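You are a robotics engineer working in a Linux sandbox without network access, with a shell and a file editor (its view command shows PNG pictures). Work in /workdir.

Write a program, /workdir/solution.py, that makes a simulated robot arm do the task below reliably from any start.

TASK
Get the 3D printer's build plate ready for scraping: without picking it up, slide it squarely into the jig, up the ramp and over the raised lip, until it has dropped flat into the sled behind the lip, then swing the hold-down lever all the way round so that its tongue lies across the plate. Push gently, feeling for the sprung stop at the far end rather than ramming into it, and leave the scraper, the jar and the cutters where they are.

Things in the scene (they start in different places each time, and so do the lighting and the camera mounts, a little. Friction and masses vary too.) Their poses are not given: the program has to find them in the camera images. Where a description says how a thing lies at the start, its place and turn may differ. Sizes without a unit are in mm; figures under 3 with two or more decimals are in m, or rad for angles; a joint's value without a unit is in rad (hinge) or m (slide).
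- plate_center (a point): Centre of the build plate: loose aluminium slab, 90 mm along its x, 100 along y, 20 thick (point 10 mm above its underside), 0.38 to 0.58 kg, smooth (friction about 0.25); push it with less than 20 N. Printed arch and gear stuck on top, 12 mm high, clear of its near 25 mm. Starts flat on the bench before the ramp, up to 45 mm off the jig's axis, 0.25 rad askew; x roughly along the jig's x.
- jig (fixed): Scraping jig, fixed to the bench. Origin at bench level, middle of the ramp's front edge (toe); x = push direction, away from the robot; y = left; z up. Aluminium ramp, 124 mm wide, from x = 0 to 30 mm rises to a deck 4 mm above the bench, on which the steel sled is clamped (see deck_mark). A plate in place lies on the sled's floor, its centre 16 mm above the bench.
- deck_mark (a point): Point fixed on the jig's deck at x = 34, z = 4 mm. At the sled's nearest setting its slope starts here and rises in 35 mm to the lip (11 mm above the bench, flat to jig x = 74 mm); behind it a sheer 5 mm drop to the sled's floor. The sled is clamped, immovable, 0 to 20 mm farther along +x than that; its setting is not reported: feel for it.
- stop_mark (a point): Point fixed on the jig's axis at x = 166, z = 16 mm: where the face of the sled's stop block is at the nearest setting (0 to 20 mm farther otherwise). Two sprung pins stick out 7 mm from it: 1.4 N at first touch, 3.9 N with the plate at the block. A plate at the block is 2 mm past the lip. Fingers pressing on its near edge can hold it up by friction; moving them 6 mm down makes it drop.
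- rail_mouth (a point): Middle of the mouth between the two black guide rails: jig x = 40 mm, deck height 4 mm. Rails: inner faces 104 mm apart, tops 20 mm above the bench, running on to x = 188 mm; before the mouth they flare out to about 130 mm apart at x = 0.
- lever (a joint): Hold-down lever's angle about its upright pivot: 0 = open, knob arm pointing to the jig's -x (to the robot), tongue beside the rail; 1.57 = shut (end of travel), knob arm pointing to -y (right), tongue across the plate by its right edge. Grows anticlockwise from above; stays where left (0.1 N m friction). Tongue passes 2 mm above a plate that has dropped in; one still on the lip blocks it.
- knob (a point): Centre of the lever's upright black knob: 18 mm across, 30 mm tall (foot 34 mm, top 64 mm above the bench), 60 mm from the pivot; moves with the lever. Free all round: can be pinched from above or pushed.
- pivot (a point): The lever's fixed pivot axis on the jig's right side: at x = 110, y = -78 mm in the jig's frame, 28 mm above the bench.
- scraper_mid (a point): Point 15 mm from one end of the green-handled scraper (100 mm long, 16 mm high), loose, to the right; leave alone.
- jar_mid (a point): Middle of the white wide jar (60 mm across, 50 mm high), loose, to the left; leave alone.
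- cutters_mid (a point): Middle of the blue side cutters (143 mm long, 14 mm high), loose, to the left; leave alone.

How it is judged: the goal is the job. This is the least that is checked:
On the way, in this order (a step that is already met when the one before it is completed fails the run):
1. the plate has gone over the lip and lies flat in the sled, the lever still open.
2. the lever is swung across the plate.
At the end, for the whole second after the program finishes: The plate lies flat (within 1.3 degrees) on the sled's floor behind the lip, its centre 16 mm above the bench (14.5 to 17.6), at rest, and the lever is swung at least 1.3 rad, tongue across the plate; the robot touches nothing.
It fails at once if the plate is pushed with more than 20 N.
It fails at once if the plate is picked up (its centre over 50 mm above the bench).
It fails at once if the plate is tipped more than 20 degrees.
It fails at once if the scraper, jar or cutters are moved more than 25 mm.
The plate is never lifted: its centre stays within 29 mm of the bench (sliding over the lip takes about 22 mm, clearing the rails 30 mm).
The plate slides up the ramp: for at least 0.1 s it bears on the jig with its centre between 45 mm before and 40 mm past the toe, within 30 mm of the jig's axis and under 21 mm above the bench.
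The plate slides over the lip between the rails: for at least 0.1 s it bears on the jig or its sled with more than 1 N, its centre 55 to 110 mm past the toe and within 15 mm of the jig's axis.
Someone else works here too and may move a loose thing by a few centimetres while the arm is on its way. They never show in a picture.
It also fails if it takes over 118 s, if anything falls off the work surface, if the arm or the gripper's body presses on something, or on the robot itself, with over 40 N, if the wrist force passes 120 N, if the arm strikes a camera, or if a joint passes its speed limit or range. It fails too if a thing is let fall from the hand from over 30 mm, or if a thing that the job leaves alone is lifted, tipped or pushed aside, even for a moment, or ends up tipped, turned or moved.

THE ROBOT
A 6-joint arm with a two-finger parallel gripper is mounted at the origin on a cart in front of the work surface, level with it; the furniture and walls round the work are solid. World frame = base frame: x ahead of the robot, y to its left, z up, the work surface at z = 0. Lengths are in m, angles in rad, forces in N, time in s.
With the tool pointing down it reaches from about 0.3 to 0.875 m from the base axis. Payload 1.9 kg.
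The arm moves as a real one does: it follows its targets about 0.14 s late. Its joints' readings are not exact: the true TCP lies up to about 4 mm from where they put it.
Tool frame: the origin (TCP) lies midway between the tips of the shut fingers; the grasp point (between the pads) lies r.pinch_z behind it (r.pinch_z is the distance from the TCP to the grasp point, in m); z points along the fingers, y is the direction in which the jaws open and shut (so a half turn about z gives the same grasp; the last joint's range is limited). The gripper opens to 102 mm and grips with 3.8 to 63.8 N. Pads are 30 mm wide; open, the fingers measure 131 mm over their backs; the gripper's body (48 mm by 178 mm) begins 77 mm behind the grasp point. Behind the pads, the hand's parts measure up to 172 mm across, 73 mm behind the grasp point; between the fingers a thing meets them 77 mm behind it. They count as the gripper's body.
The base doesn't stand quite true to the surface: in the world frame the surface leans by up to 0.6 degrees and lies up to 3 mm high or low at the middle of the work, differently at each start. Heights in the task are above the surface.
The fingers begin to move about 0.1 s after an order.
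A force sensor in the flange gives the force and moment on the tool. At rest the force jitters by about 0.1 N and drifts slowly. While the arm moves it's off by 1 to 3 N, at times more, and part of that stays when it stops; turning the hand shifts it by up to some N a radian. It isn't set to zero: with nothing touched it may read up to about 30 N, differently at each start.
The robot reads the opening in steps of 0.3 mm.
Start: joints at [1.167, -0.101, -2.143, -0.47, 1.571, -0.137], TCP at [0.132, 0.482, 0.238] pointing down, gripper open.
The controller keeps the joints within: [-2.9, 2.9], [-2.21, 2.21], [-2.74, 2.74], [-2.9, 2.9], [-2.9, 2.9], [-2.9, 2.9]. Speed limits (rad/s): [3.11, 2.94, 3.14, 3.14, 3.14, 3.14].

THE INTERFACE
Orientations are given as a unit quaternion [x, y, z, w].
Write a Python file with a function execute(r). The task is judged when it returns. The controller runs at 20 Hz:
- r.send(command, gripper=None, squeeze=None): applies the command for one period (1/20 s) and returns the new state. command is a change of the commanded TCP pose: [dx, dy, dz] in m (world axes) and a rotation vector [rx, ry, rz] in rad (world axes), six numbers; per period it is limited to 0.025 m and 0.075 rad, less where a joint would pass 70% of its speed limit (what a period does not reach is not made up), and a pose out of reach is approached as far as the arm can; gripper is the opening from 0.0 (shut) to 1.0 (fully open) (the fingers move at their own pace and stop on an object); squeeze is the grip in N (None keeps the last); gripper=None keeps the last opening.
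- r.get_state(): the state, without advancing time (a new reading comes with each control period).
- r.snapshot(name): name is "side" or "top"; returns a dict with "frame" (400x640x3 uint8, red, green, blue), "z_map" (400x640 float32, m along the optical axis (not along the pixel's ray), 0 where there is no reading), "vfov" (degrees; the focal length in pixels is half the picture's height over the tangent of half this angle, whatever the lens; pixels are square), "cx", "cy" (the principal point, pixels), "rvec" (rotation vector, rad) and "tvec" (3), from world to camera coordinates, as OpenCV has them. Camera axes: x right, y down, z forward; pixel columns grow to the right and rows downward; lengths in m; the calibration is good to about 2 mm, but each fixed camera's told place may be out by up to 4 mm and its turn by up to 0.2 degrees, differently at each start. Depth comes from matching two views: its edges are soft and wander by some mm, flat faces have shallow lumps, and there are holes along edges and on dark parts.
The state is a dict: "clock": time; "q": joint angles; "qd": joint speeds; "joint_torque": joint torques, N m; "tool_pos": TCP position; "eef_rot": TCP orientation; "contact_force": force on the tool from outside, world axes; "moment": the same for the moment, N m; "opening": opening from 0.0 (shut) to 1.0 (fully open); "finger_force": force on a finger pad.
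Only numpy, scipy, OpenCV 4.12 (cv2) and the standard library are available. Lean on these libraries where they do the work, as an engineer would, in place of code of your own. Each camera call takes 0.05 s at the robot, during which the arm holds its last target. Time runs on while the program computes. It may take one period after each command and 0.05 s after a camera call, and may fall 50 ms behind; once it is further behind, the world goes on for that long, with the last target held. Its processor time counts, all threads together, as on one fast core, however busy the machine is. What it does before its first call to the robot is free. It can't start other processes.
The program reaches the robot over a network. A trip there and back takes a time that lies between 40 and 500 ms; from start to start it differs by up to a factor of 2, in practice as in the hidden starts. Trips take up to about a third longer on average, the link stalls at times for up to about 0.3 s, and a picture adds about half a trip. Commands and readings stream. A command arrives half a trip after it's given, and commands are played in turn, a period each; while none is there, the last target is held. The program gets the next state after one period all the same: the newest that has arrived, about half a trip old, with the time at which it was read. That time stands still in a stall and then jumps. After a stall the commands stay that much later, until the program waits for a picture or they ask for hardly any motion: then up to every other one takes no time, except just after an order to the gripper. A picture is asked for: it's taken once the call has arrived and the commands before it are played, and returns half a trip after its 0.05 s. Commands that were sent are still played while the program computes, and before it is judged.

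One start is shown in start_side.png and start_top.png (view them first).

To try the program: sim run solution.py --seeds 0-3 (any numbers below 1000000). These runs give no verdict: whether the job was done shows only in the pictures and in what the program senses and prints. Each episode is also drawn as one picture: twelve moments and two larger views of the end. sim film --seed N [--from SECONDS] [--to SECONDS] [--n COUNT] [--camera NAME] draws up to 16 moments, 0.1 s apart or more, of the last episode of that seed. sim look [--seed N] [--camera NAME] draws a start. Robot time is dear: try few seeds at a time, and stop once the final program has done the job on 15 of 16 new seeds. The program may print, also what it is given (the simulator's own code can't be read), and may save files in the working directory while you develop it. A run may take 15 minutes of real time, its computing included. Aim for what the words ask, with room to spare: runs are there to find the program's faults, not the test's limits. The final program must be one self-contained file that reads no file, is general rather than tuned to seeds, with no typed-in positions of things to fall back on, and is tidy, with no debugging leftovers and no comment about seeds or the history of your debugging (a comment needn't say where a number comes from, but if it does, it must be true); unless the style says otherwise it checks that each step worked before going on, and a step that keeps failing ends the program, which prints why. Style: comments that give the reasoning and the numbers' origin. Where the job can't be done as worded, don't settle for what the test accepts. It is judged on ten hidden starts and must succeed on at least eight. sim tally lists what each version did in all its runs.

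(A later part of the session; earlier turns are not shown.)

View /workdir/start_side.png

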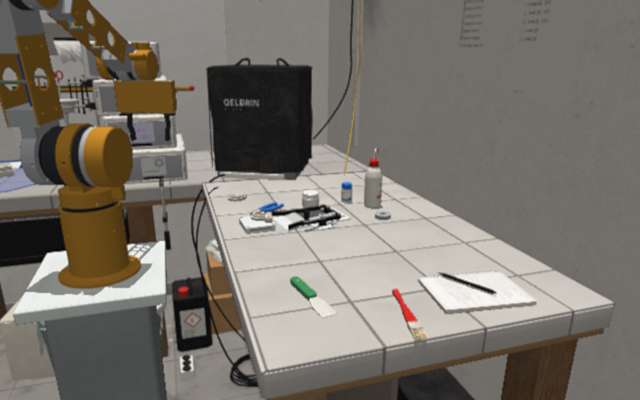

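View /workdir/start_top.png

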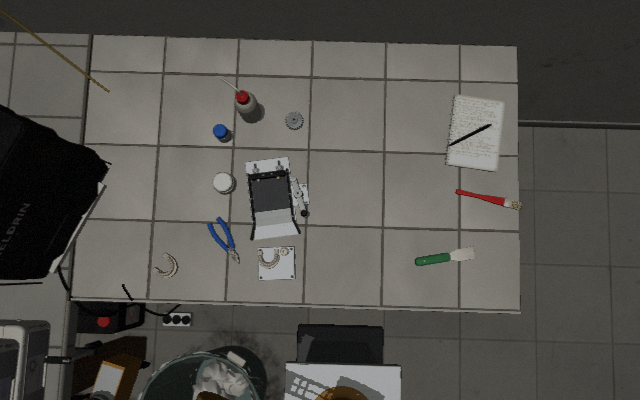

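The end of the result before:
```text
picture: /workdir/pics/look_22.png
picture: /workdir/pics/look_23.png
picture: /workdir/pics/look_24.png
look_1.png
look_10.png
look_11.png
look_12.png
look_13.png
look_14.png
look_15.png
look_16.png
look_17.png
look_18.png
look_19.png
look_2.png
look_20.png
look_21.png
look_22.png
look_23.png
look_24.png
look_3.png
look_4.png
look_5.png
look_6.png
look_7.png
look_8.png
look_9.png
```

```bash
cd /workdir; python3 -c "
import cv2,numpy as np
ims=[cv2.imread('pics/look_%d.png'%i) for i in range(1,25)]
print(ims[0].shape)
ims=[cv2.resize(i[100:320,170:470],None,fx=1.1,fy=1.1) for i in ims]
cv2.imwrite('a.png',np.vstack([np.hstack(ims[i:i+6]) for i in range(0,24,6)]))"
```

View /workdir/a.png

```text
(400, 640, 3)
```

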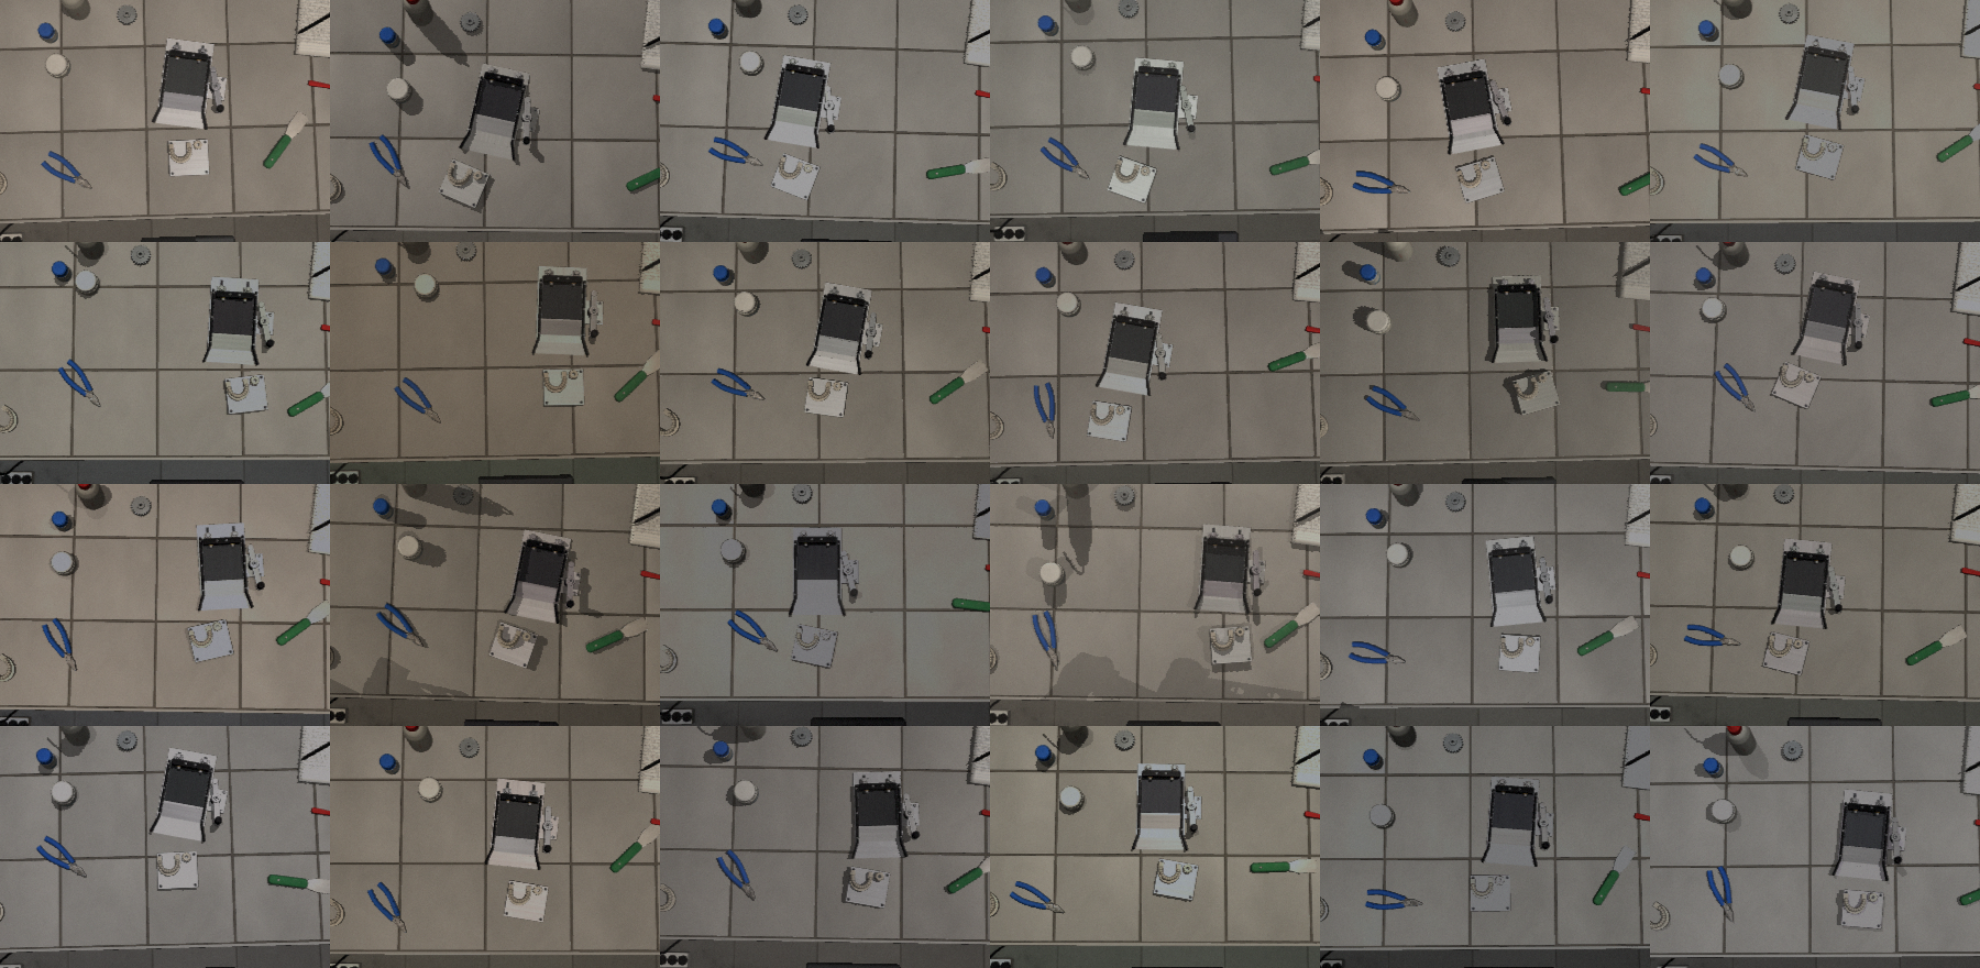

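```bash
cd /workdir; cat > p0.py <<'E'
import numpy as np,cv2,pickle,glob,time
from scipy import ndimage, optimize
def rot(a): return np.array([[np.cos(a),-np.sin(a)],[np.sin(a),np.cos(a)]])
class View:
    def __init__(s,shots):
        a=shots[0]; s.f=200/np.tan(np.radians(a['vfov'])/2); s.c=np.array([a['cx'],a['cy']])
        s.R=cv2.Rodrigues(np.array(a['rvec']))[0]; s.t=np.array(a['tvec'])
        s.rgb=np.mean([x['frame'] for x in shots],0).astype('f4'); s.grey=s.rgb.mean(2)
        z=np.array([x['z_map'] for x in shots]); n=(z>0).sum(0); z=z.sum(0)/np.maximum(n,1)
        v,u=np.mgrid[:400,:640]
        P=(np.dstack([(u-s.c[0])/s.f*z,(v-s.c[1])/s.f*z,z])-s.t)@s.R
        m=(n>0)&(abs(P[...,2])<.02)&(P[...,0]>.33)&(P[...,0]<.85)&(abs(P[...,1])<.35)
        Q=P[m][::5]; A=np.c_[Q[:,:2],np.ones(len(Q))]; k=np.ones(len(Q),bool)
        for i in range(4):
            s.pl=np.linalg.lstsq(A[k],Q[k,2],rcond=None)[0]; k=abs(A@s.pl-Q[:,2])<.006
        s.h=np.where(n>0,P[...,2]-P[...,:2]@s.pl[:2]-s.pl[2],0).astype('f4')
    def samp(s,img,xy,h,it=cv2.INTER_LINEAR):
        z=xy@s.pl[:2]+s.pl[2]+h
        P=np.concatenate([xy,z[...,None]],-1)@s.R.T+s.t
        uv=(P[...,:2]/P[...,2:]*s.f+s.c).astype('f4')
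        return cv2.remap(img,uv,None,it)
def grid(x0,x1,y0,y1,d): return np.stack(np.meshgrid(np.arange(x0,x1+1e-9,d),np.arange(y0,y1+1e-9,d),indexing='ij'),-1)
def match(img,G,tf,half,angs):
    d=G[1,0,0]-G[0,0,0]; n=int(half/d); T=grid(-n*d,n*d,-n*d,n*d,d); best=(-1,)
    for a in angs:
        res=cv2.matchTemplate(img,tf(T@rot(a)).astype('f4'),cv2.TM_CCOEFF_NORMED)
        i,j=np.unravel_index(res.argmax(),res.shape)
        if res[i,j]>best[0]: best=(res[i,j],*G[i+n,j+n],a)
    return best
def jt(p):
    x=p[...,0]+.095;y=abs(p[...,1]); inner=.052+np.clip(.04-x,0,1)*.325
    return ((x>0)&(x<.188)&(y>inner)&(y<inner+.007))*1.+((x>.084)&(x<.19)&(y<=inner))*.7
def pt(p): return (abs(p[...,0])<.045)&(abs(p[...,1])<.05)
if __name__=='__main__':
  A=[];B=[]
  for fn in sorted(glob.glob('data/c*.pkl')):
    v=View(pickle.load(open(fn,'rb'))['top']); t=time.time()
    G=grid(.28,.9,-.36,.36,.003); g=v.samp(v.grey,G,.015); dark=np.clip(1-g/np.median(g)/.75,0,1).astype('f4')
    j=match(dark,G,jt,.12,np.arange(-.5,.51,.03))
    p=match(np.clip(v.samp(v.h,G,.02),0,.02),G,pt,.075,np.arange(-.6,.61,.03))
    print(np.round(v.pl,4),np.round(j,3),np.round(p,3),time.time()-t)
    L=grid(-.12,.14,-.12,.08,.00033)[::-1,::-1]; A.append(v.samp(v.rgb,L@rot(j[3]).T+j[1:3],.02,cv2.INTER_CUBIC))
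    L=grid(-.07,.07,-.1,.1,.00033)[::-1,::-1]; B.append(v.samp(v.rgb,L@rot(p[3]).T+p[1:3],.02,cv2.INTER_CUBIC))
  for n,k in(('a',0),('b',3)):
    cv2.imwrite(n+'.png',np.clip(1.4*np.vstack([np.hstack(A[k:k+3]),np.hstack(B[k:k+3])])[...,::-1],0,255).astype('u1'))
E
python3 p0.py
```

View /workdir/a.png

View /workdir/b.png

```text
[-0.0092  0.0014  0.0049] [0.83  0.655 0.015 0.19 ] [ 0.956  0.481 -0.03   0.15 ] 0.09120464324951172
[-0.0011  0.0053  0.0039] [ 0.854  0.586  0.045 -0.2  ] [ 0.952  0.427  0.117 -0.06 ] 0.08278775215148926
[ 0.0097 -0.0003 -0.0068] [0.837 0.646 0.075 0.04 ] [ 0.955  0.466  0.063 -0.09 ] 0.08240079879760742
[ 0.0052  0.0084 -0.0004] [ 0.848  0.649  0.045 -0.17 ] [ 0.96   0.484  0.096 -0.39 ] 0.07983922958374023
[-0.0084 -0.0021  0.0046] [ 0.825  0.619  0.027 -0.2  ] [ 0.957  0.439  0.051 -0.33 ] 0.07901215553283691
[-0.0017  0.0102 -0.0052] [ 0.872  0.607  0.165 -0.08 ] [ 0.958  0.433  0.171 -0.3  ] 0.0801999568939209
```

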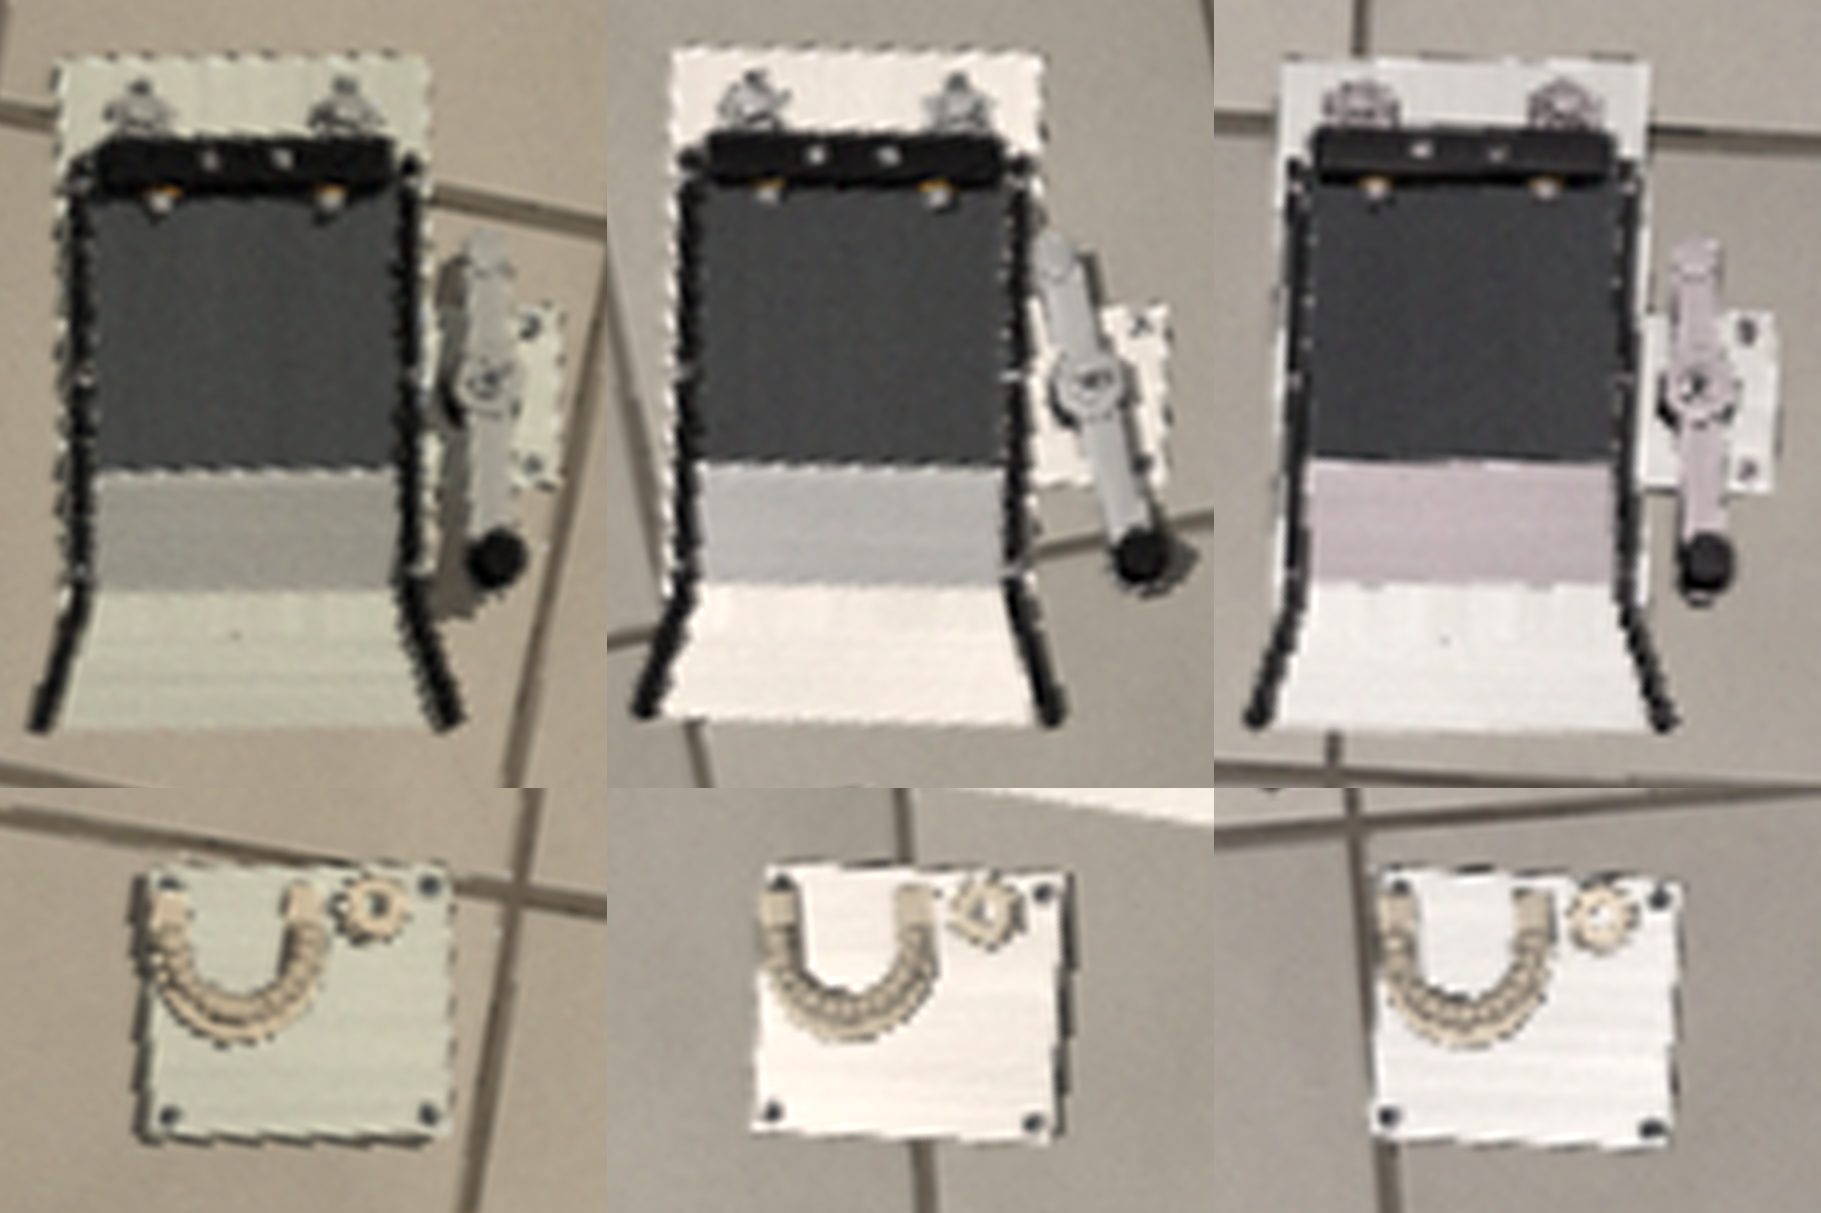

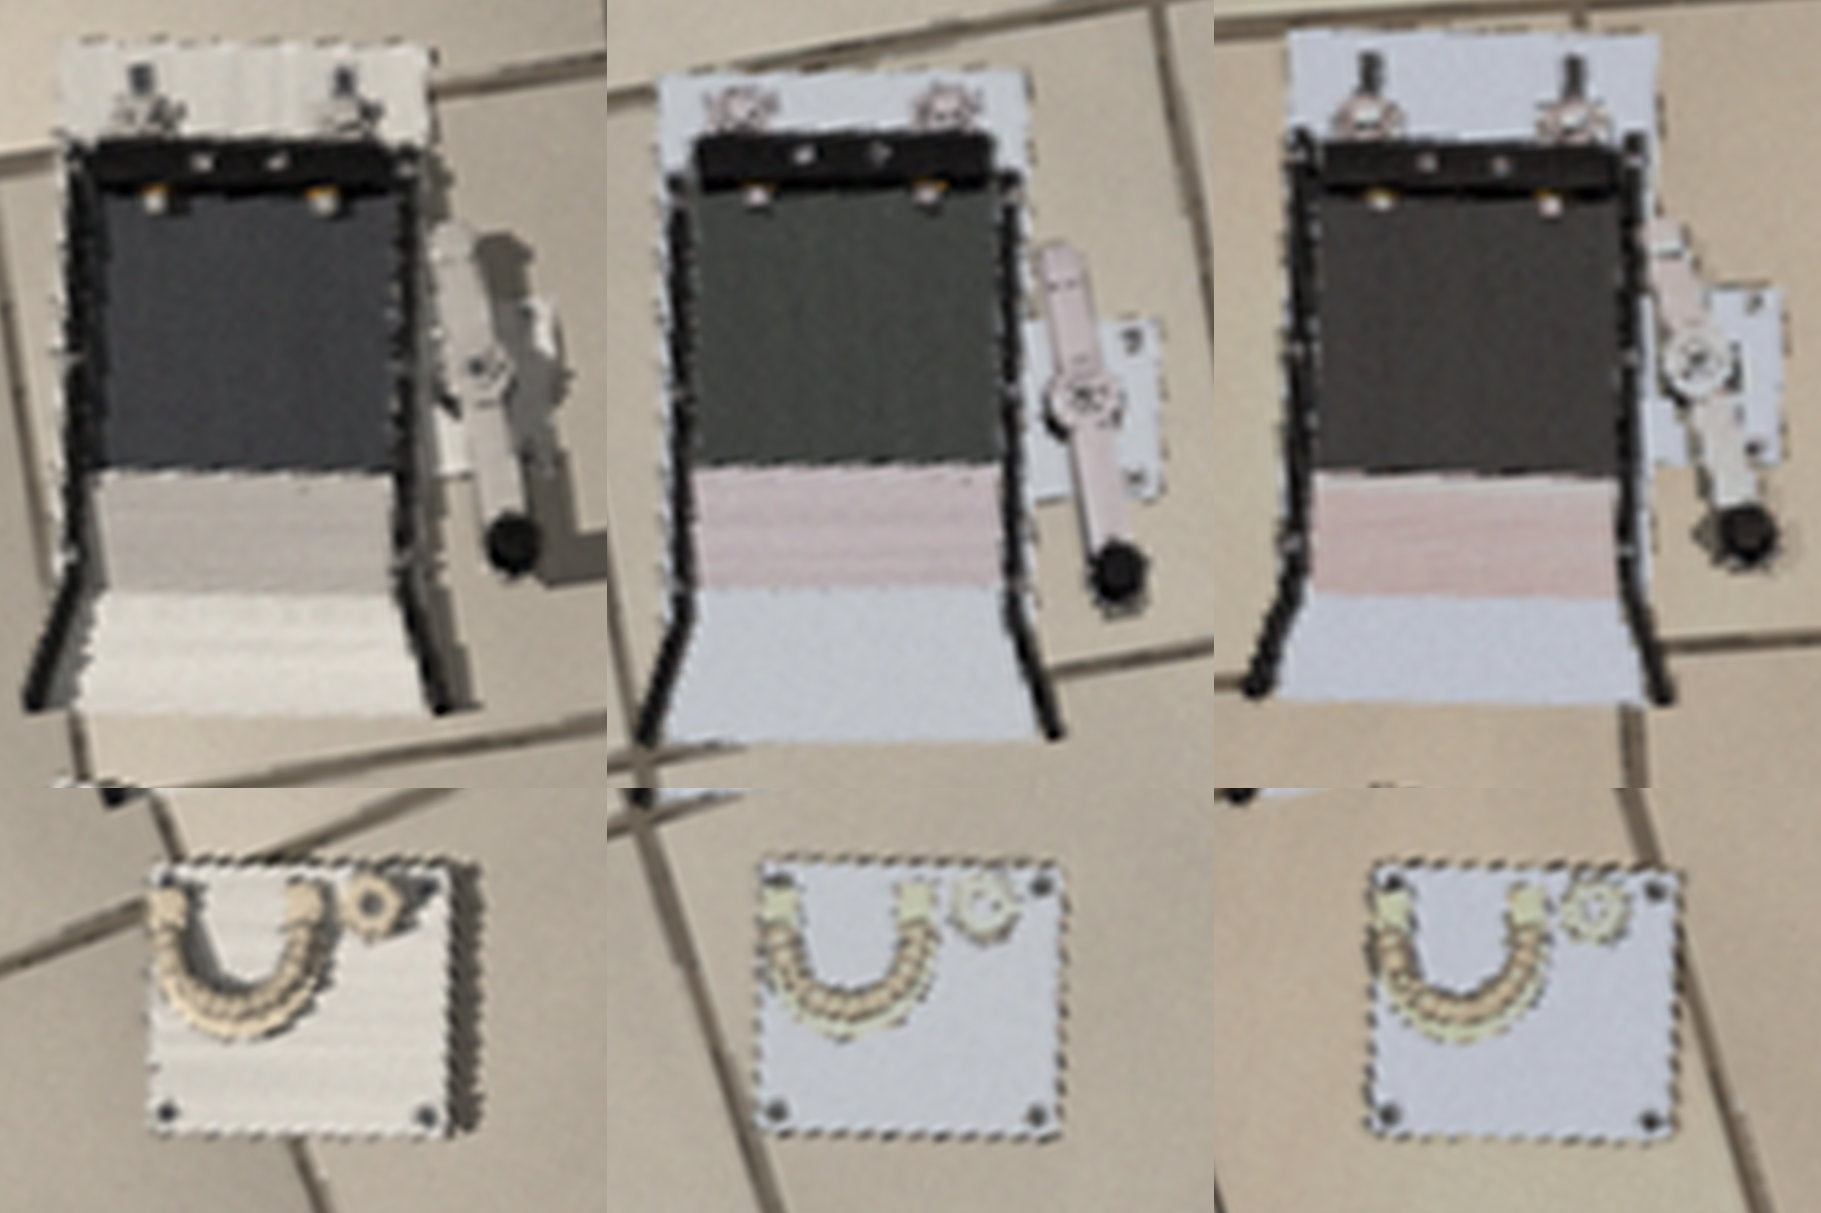

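```bash
cd /workdir; sed '/^if __name__/,$d' p0.py > exp1.py; cat >> exp1.py <<'E'
from scipy.spatial.transform import Rotation as Ro
def execute(r):
    log=[];pics={}
    v=View([r.snapshot('top') for i in range(2)])
    G=grid(.28,.9,-.36,.36,.003); g=v.samp(v.grey,G,.015); dark=np.clip(1-g/np.median(g)/.75,0,1).astype('f4')
    j=match(dark,G,jt,.12,np.arange(-.5,.51,.03)); p=match(np.clip(v.samp(v.h,G,.02),0,.02),G,pt,.075,np.arange(-.6,.61,.03))
    s=r.get_state(); c=np.r_[s['tool_pos'],Ro.from_quat(s['eef_rot']).as_euler('xyz')[2]]
    tag=['']
    def step(d,**k):
        s=r.send([*d[:3],0,0,d[3]],**k); c[:]+=d; log.append((tag[0],c.copy(),s)); return s
    def move(t,sp=.2,**k):
        d=np.array(t)-c; n=int(max(np.linalg.norm(d[:3])/sp,abs(d[3])/.8)*1.5*20)+4; u=np.linspace(0,1,n+1);u=u*u*(3-2*u)
        for a in np.diff(u): step(d*a,**k)
    def wait(t,**k):
        for i in range(int(t*20)): s=step(np.zeros(4),**k)
        return s
    def touch(d,sp,mx,th):
        f0=wait(.8)['contact_force']; d=np.array(d,float)
        for i in range(int(mx/sp*20)):
            s=step(np.r_[d*sp/20,0])
            if -(s['contact_force']-f0)@d>th: break
        s=wait(1); print(tag[0],c,s['tool_pos'],s['contact_force']-f0)
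    J=lambda x,y,z,a=0:[*(np.array(j[1:3])+rot(j[3])@[x-.095,y]),z,j[3]+a]
    tag[0]='go'; move([.33,.3,.2,.7],.3); move([p[1]-.09,p[2],.06,j[3]],gripper=.4); wait(.5)
    pics['a']=(r.snapshot('top'),r.snapshot('side'))
    move(J(.13,0,.07),gripper=0); move(J(.13,0,.02))
    tag[0]='z'; touch([0,0,-1],.005,.03,5)
    pics['b']=(r.snapshot('top'),r.snapshot('side'))
    z=c[2]+.008; move(J(.13,0,z)); 
    tag[0]='x'; touch([np.cos(j[3]),np.sin(j[3]),0],.008,.05,5)
    move(J(.13,0.02,z)); 
    tag[0]='y'; touch([-np.sin(j[3]),np.cos(j[3]),0],.008,.04,5)
    move(J(.13,-0.02,z)); 
    tag[0]='y2'; touch([np.sin(j[3]),-np.cos(j[3]),0],.008,.04,5)
    move(J(.13,0,z));move(J(.13,0,.1)); tag[0]='back'; move([.35,-.15,.1,1.2],gripper=1); wait(.5)
    pics['c']=(r.snapshot('top'),r.snapshot('side'))
    print(j,p)
    pickle.dump((log,pics,j,p),open('data/e1.pkl','wb'))
E
sim run exp1.py --seeds 1
cat > plot.py <<'E'
import numpy as np,cv2
def plot(t,series,fn,W=1800,H=260,marks=()):
    ims=[]
    for name,Y in series:
        Y=np.array(Y).reshape(len(t),-1); im=np.full((H,W,3),255,'u1'); lo,hi=Y.min(),Y.max()+1e-9
        X=(np.array(t)-t[0])/(t[-1]-t[0])*(W-70)+60
        for g in np.linspace(lo,hi,7):
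            y=int(H-10-(g-lo)/(hi-lo)*(H-30)); cv2.line(im,(60,y),(W,y),(220,)*3); cv2.putText(im,'%.1f'%g,(0,y+4),0,.45,(0,0,0))
        for g in range(int(t[0])+1,int(t[-1])+1,max(1,int((t[-1]-t[0])/30))):
            x=int((g-t[0])/(t[-1]-t[0])*(W-70)+60); cv2.line(im,(x,15),(x,H),(230,)*3); cv2.putText(im,str(g),(x,H-1),0,.35,(0,0,0))
        for k in range(Y.shape[1]):
            cv2.polylines(im,[np.c_[X,H-10-(Y[:,k]-lo)/(hi-lo)*(H-30)].astype('i4')],False,[(0,0,255),(0,160,0),(255,0,0),(0,0,0)][k%4],1,cv2.LINE_AA)
        cv2.putText(im,name,(70,14),0,.5,(0,0,0)); ims.append(im)
    cv2.imwrite(fn,np.vstack(ims))
E
python3 -c "
import pickle,numpy as np,cv2
from plot import plot
log,pics,j,p=pickle.load(open('data/e1.pkl','rb'))
t=[l[2]['clock'] for l in log];F=np.array([l[2]['contact_force'] for l in log]);P=np.array([l[2]['tool_pos'] for l in log]);C=np.array([l[1][:3] for l in log])
plot(t,[('F',F-F[0]),('P',P*1e3),('C-P',np.clip((C-P)*1e3,-6,6))],'a.png',H=350)
cv2.imwrite('b.png',np.vstack([np.hstack([cv2.resize(a['frame'][100:400,170:470,::-1],None,fx=2,fy=2,interpolation=2) for a,b in pics.values()]),np.hstack([cv2.resize(b['frame'][90:290,180:380,::-1],None,fx=3,fy=3,interpolation=2) for a,b in pics.values()])]))
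"
```

View /workdir/a.png

View /workdir/b.png

```text
seed 1: ran (38.98 s)
  peaks (forces smoothed over 0.04 s; joint_speed as a share of its limit): {'wrist_N': 72.28, 'joint_speed': 0.24}
  printed:
    z [0.68937015 0.02161006 0.0035     0.19      ] [0.6895224  0.02176027 0.00555021] [-32.58764355  -0.20097145  33.33169082]
    x [0.72118709 0.02772909 0.0115     0.19      ] [0.71842173 0.02722602 0.01149962] [-58.08935533  -4.05580616  43.83058892]
    y [0.68264677 0.05656941 0.0115     0.19      ] [0.68336453 0.0528289  0.01194446] [  9.07683244 -11.67300699  -7.23518161]
    y2 [ 0.69994625 -0.03338218  0.0115      0.19      ] [ 0.69949924 -0.02962006  0.0115905 ] [-14.05907575  11.80995588  12.33917556]
    (np.float32(0.8301294), np.float64(0.6550000000000004), np.float64(0.015000000000000346), np.float64(0.1900000000000006)) (np.float32(0.9530999), np.float64(0.4810000000000002), np.float64(-0.029999999999999694), np.float64(0.1500000000000007))
seed 1 drawn, picture: /workdir/pics/film_7_1.png
1 run
```

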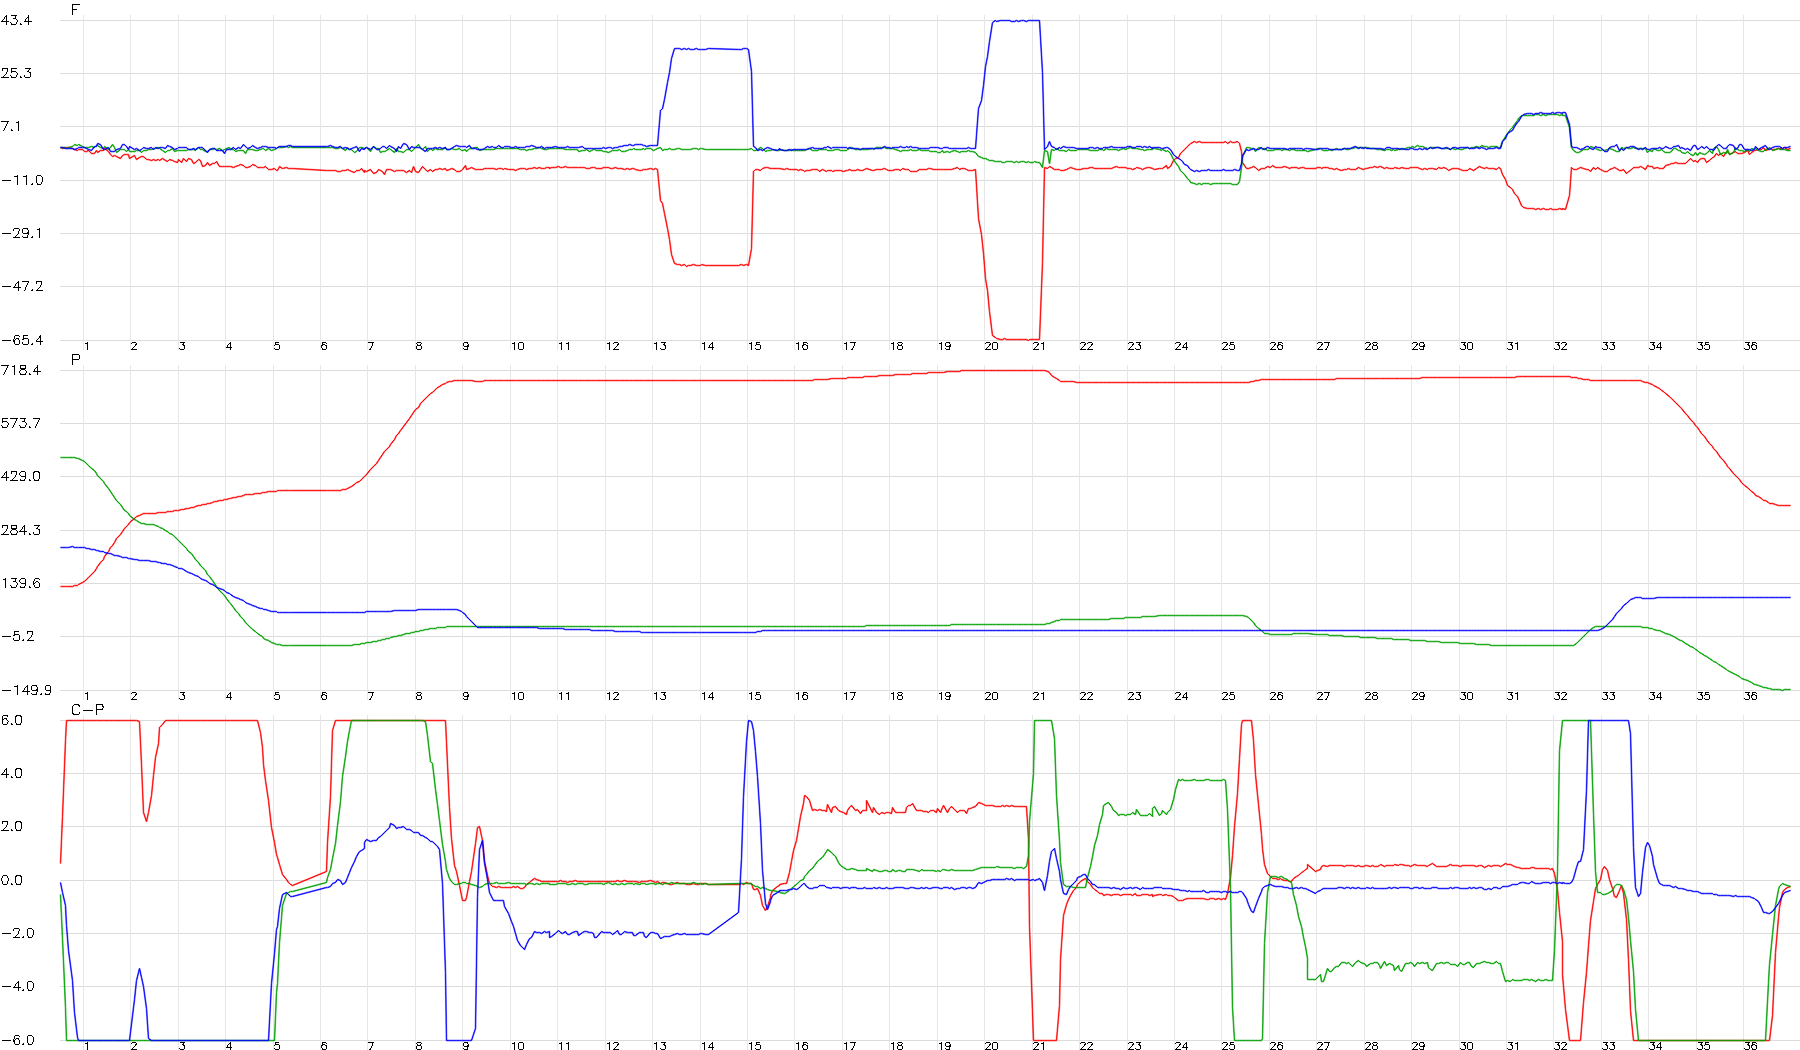

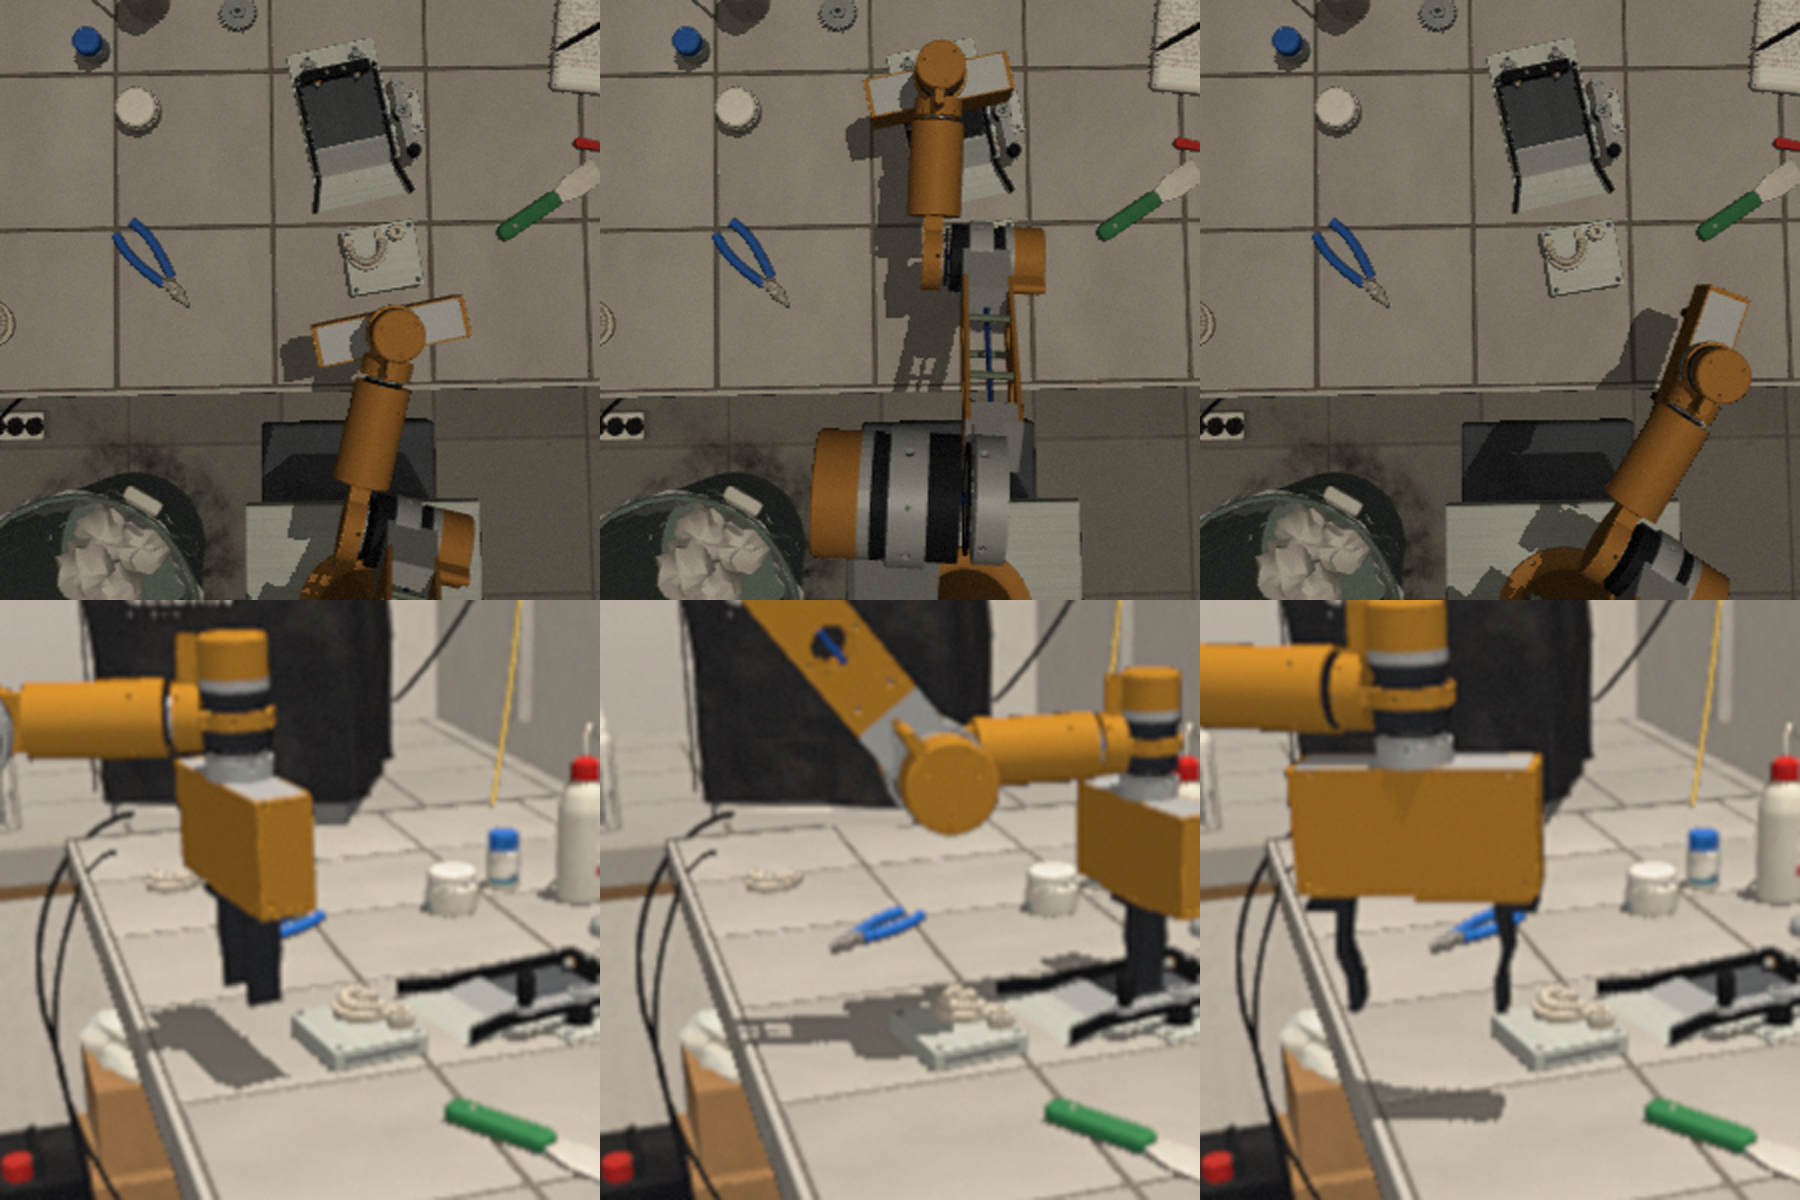

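```bash
cd /workdir; cat > t1.py <<'E'
from p0 import *
from scipy.spatial.transform import Rotation as Ro
log,pics,j,p=pickle.load(open('data/e1.pkl','rb'))
T=np.array([l[2]['clock'] for l in log]); gaps=np.where(np.diff(T)>.45)[0]; print(T[gaps])
A=[];B=[];C=[]
for k,i in zip('abc',[gaps[-2],gaps[-1],-1]):
    s=log[i][2]; v=View([pics[k][0]]); P=s['tool_pos']; yaw=Ro.from_quat(s['eef_rot']).as_euler('xyz')[2]; print(P,yaw,v.pl)
    L=grid(-.01,.01,.055,.075,.002); L=np.vstack([L,-L])
    print('top h',np.median(v.samp(v.h,L@rot(yaw).T+P[:2],P[2]+.19))-P[2])
    L=grid(-.06,.06,-.12,.12,.0004)[::-1,::-1]
    im=v.samp(v.rgb,L@rot(yaw).T+P[:2],P[2]+.19,cv2.INTER_CUBIC); A.append(im[...,::-1]*1.4)
    o=(im[...,0]-im[...,2])/(im[...,0]+im[...,2]+1); B.append(np.dstack([o*300]*3))
    h=v.samp(v.h,L@rot(yaw).T+P[:2],P[2]+.19)-P[2]; C.append(cv2.applyColorMap(np.clip((h-.13)/.1*255,0,255).astype('u1'),cv2.COLORMAP_TURBO))
cv2.imwrite('a.png',np.clip(np.vstack([np.hstack(x) for x in(A,B,C)]),0,255).astype('u1'))
E
python3 t1.py
```

View /workdir/a.png

```text
[ 5.4167 14.175 ]
[ 0.39119671 -0.02956846  0.06063423] 0.19071640818401359 [-0.00984773  0.00114799  0.00564858]
top h 0.18786331472616427
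[0.6895224  0.02176027 0.00555021] 0.19034694410138275 [-0.01010664  0.0005595   0.0054371 ]
top h 0.1909685588532749
[ 0.35024905 -0.14975773  0.10037635] 1.200275431563346 [-0.00946586  0.00049852  0.00534691]
top h 0.20817233860420048
```

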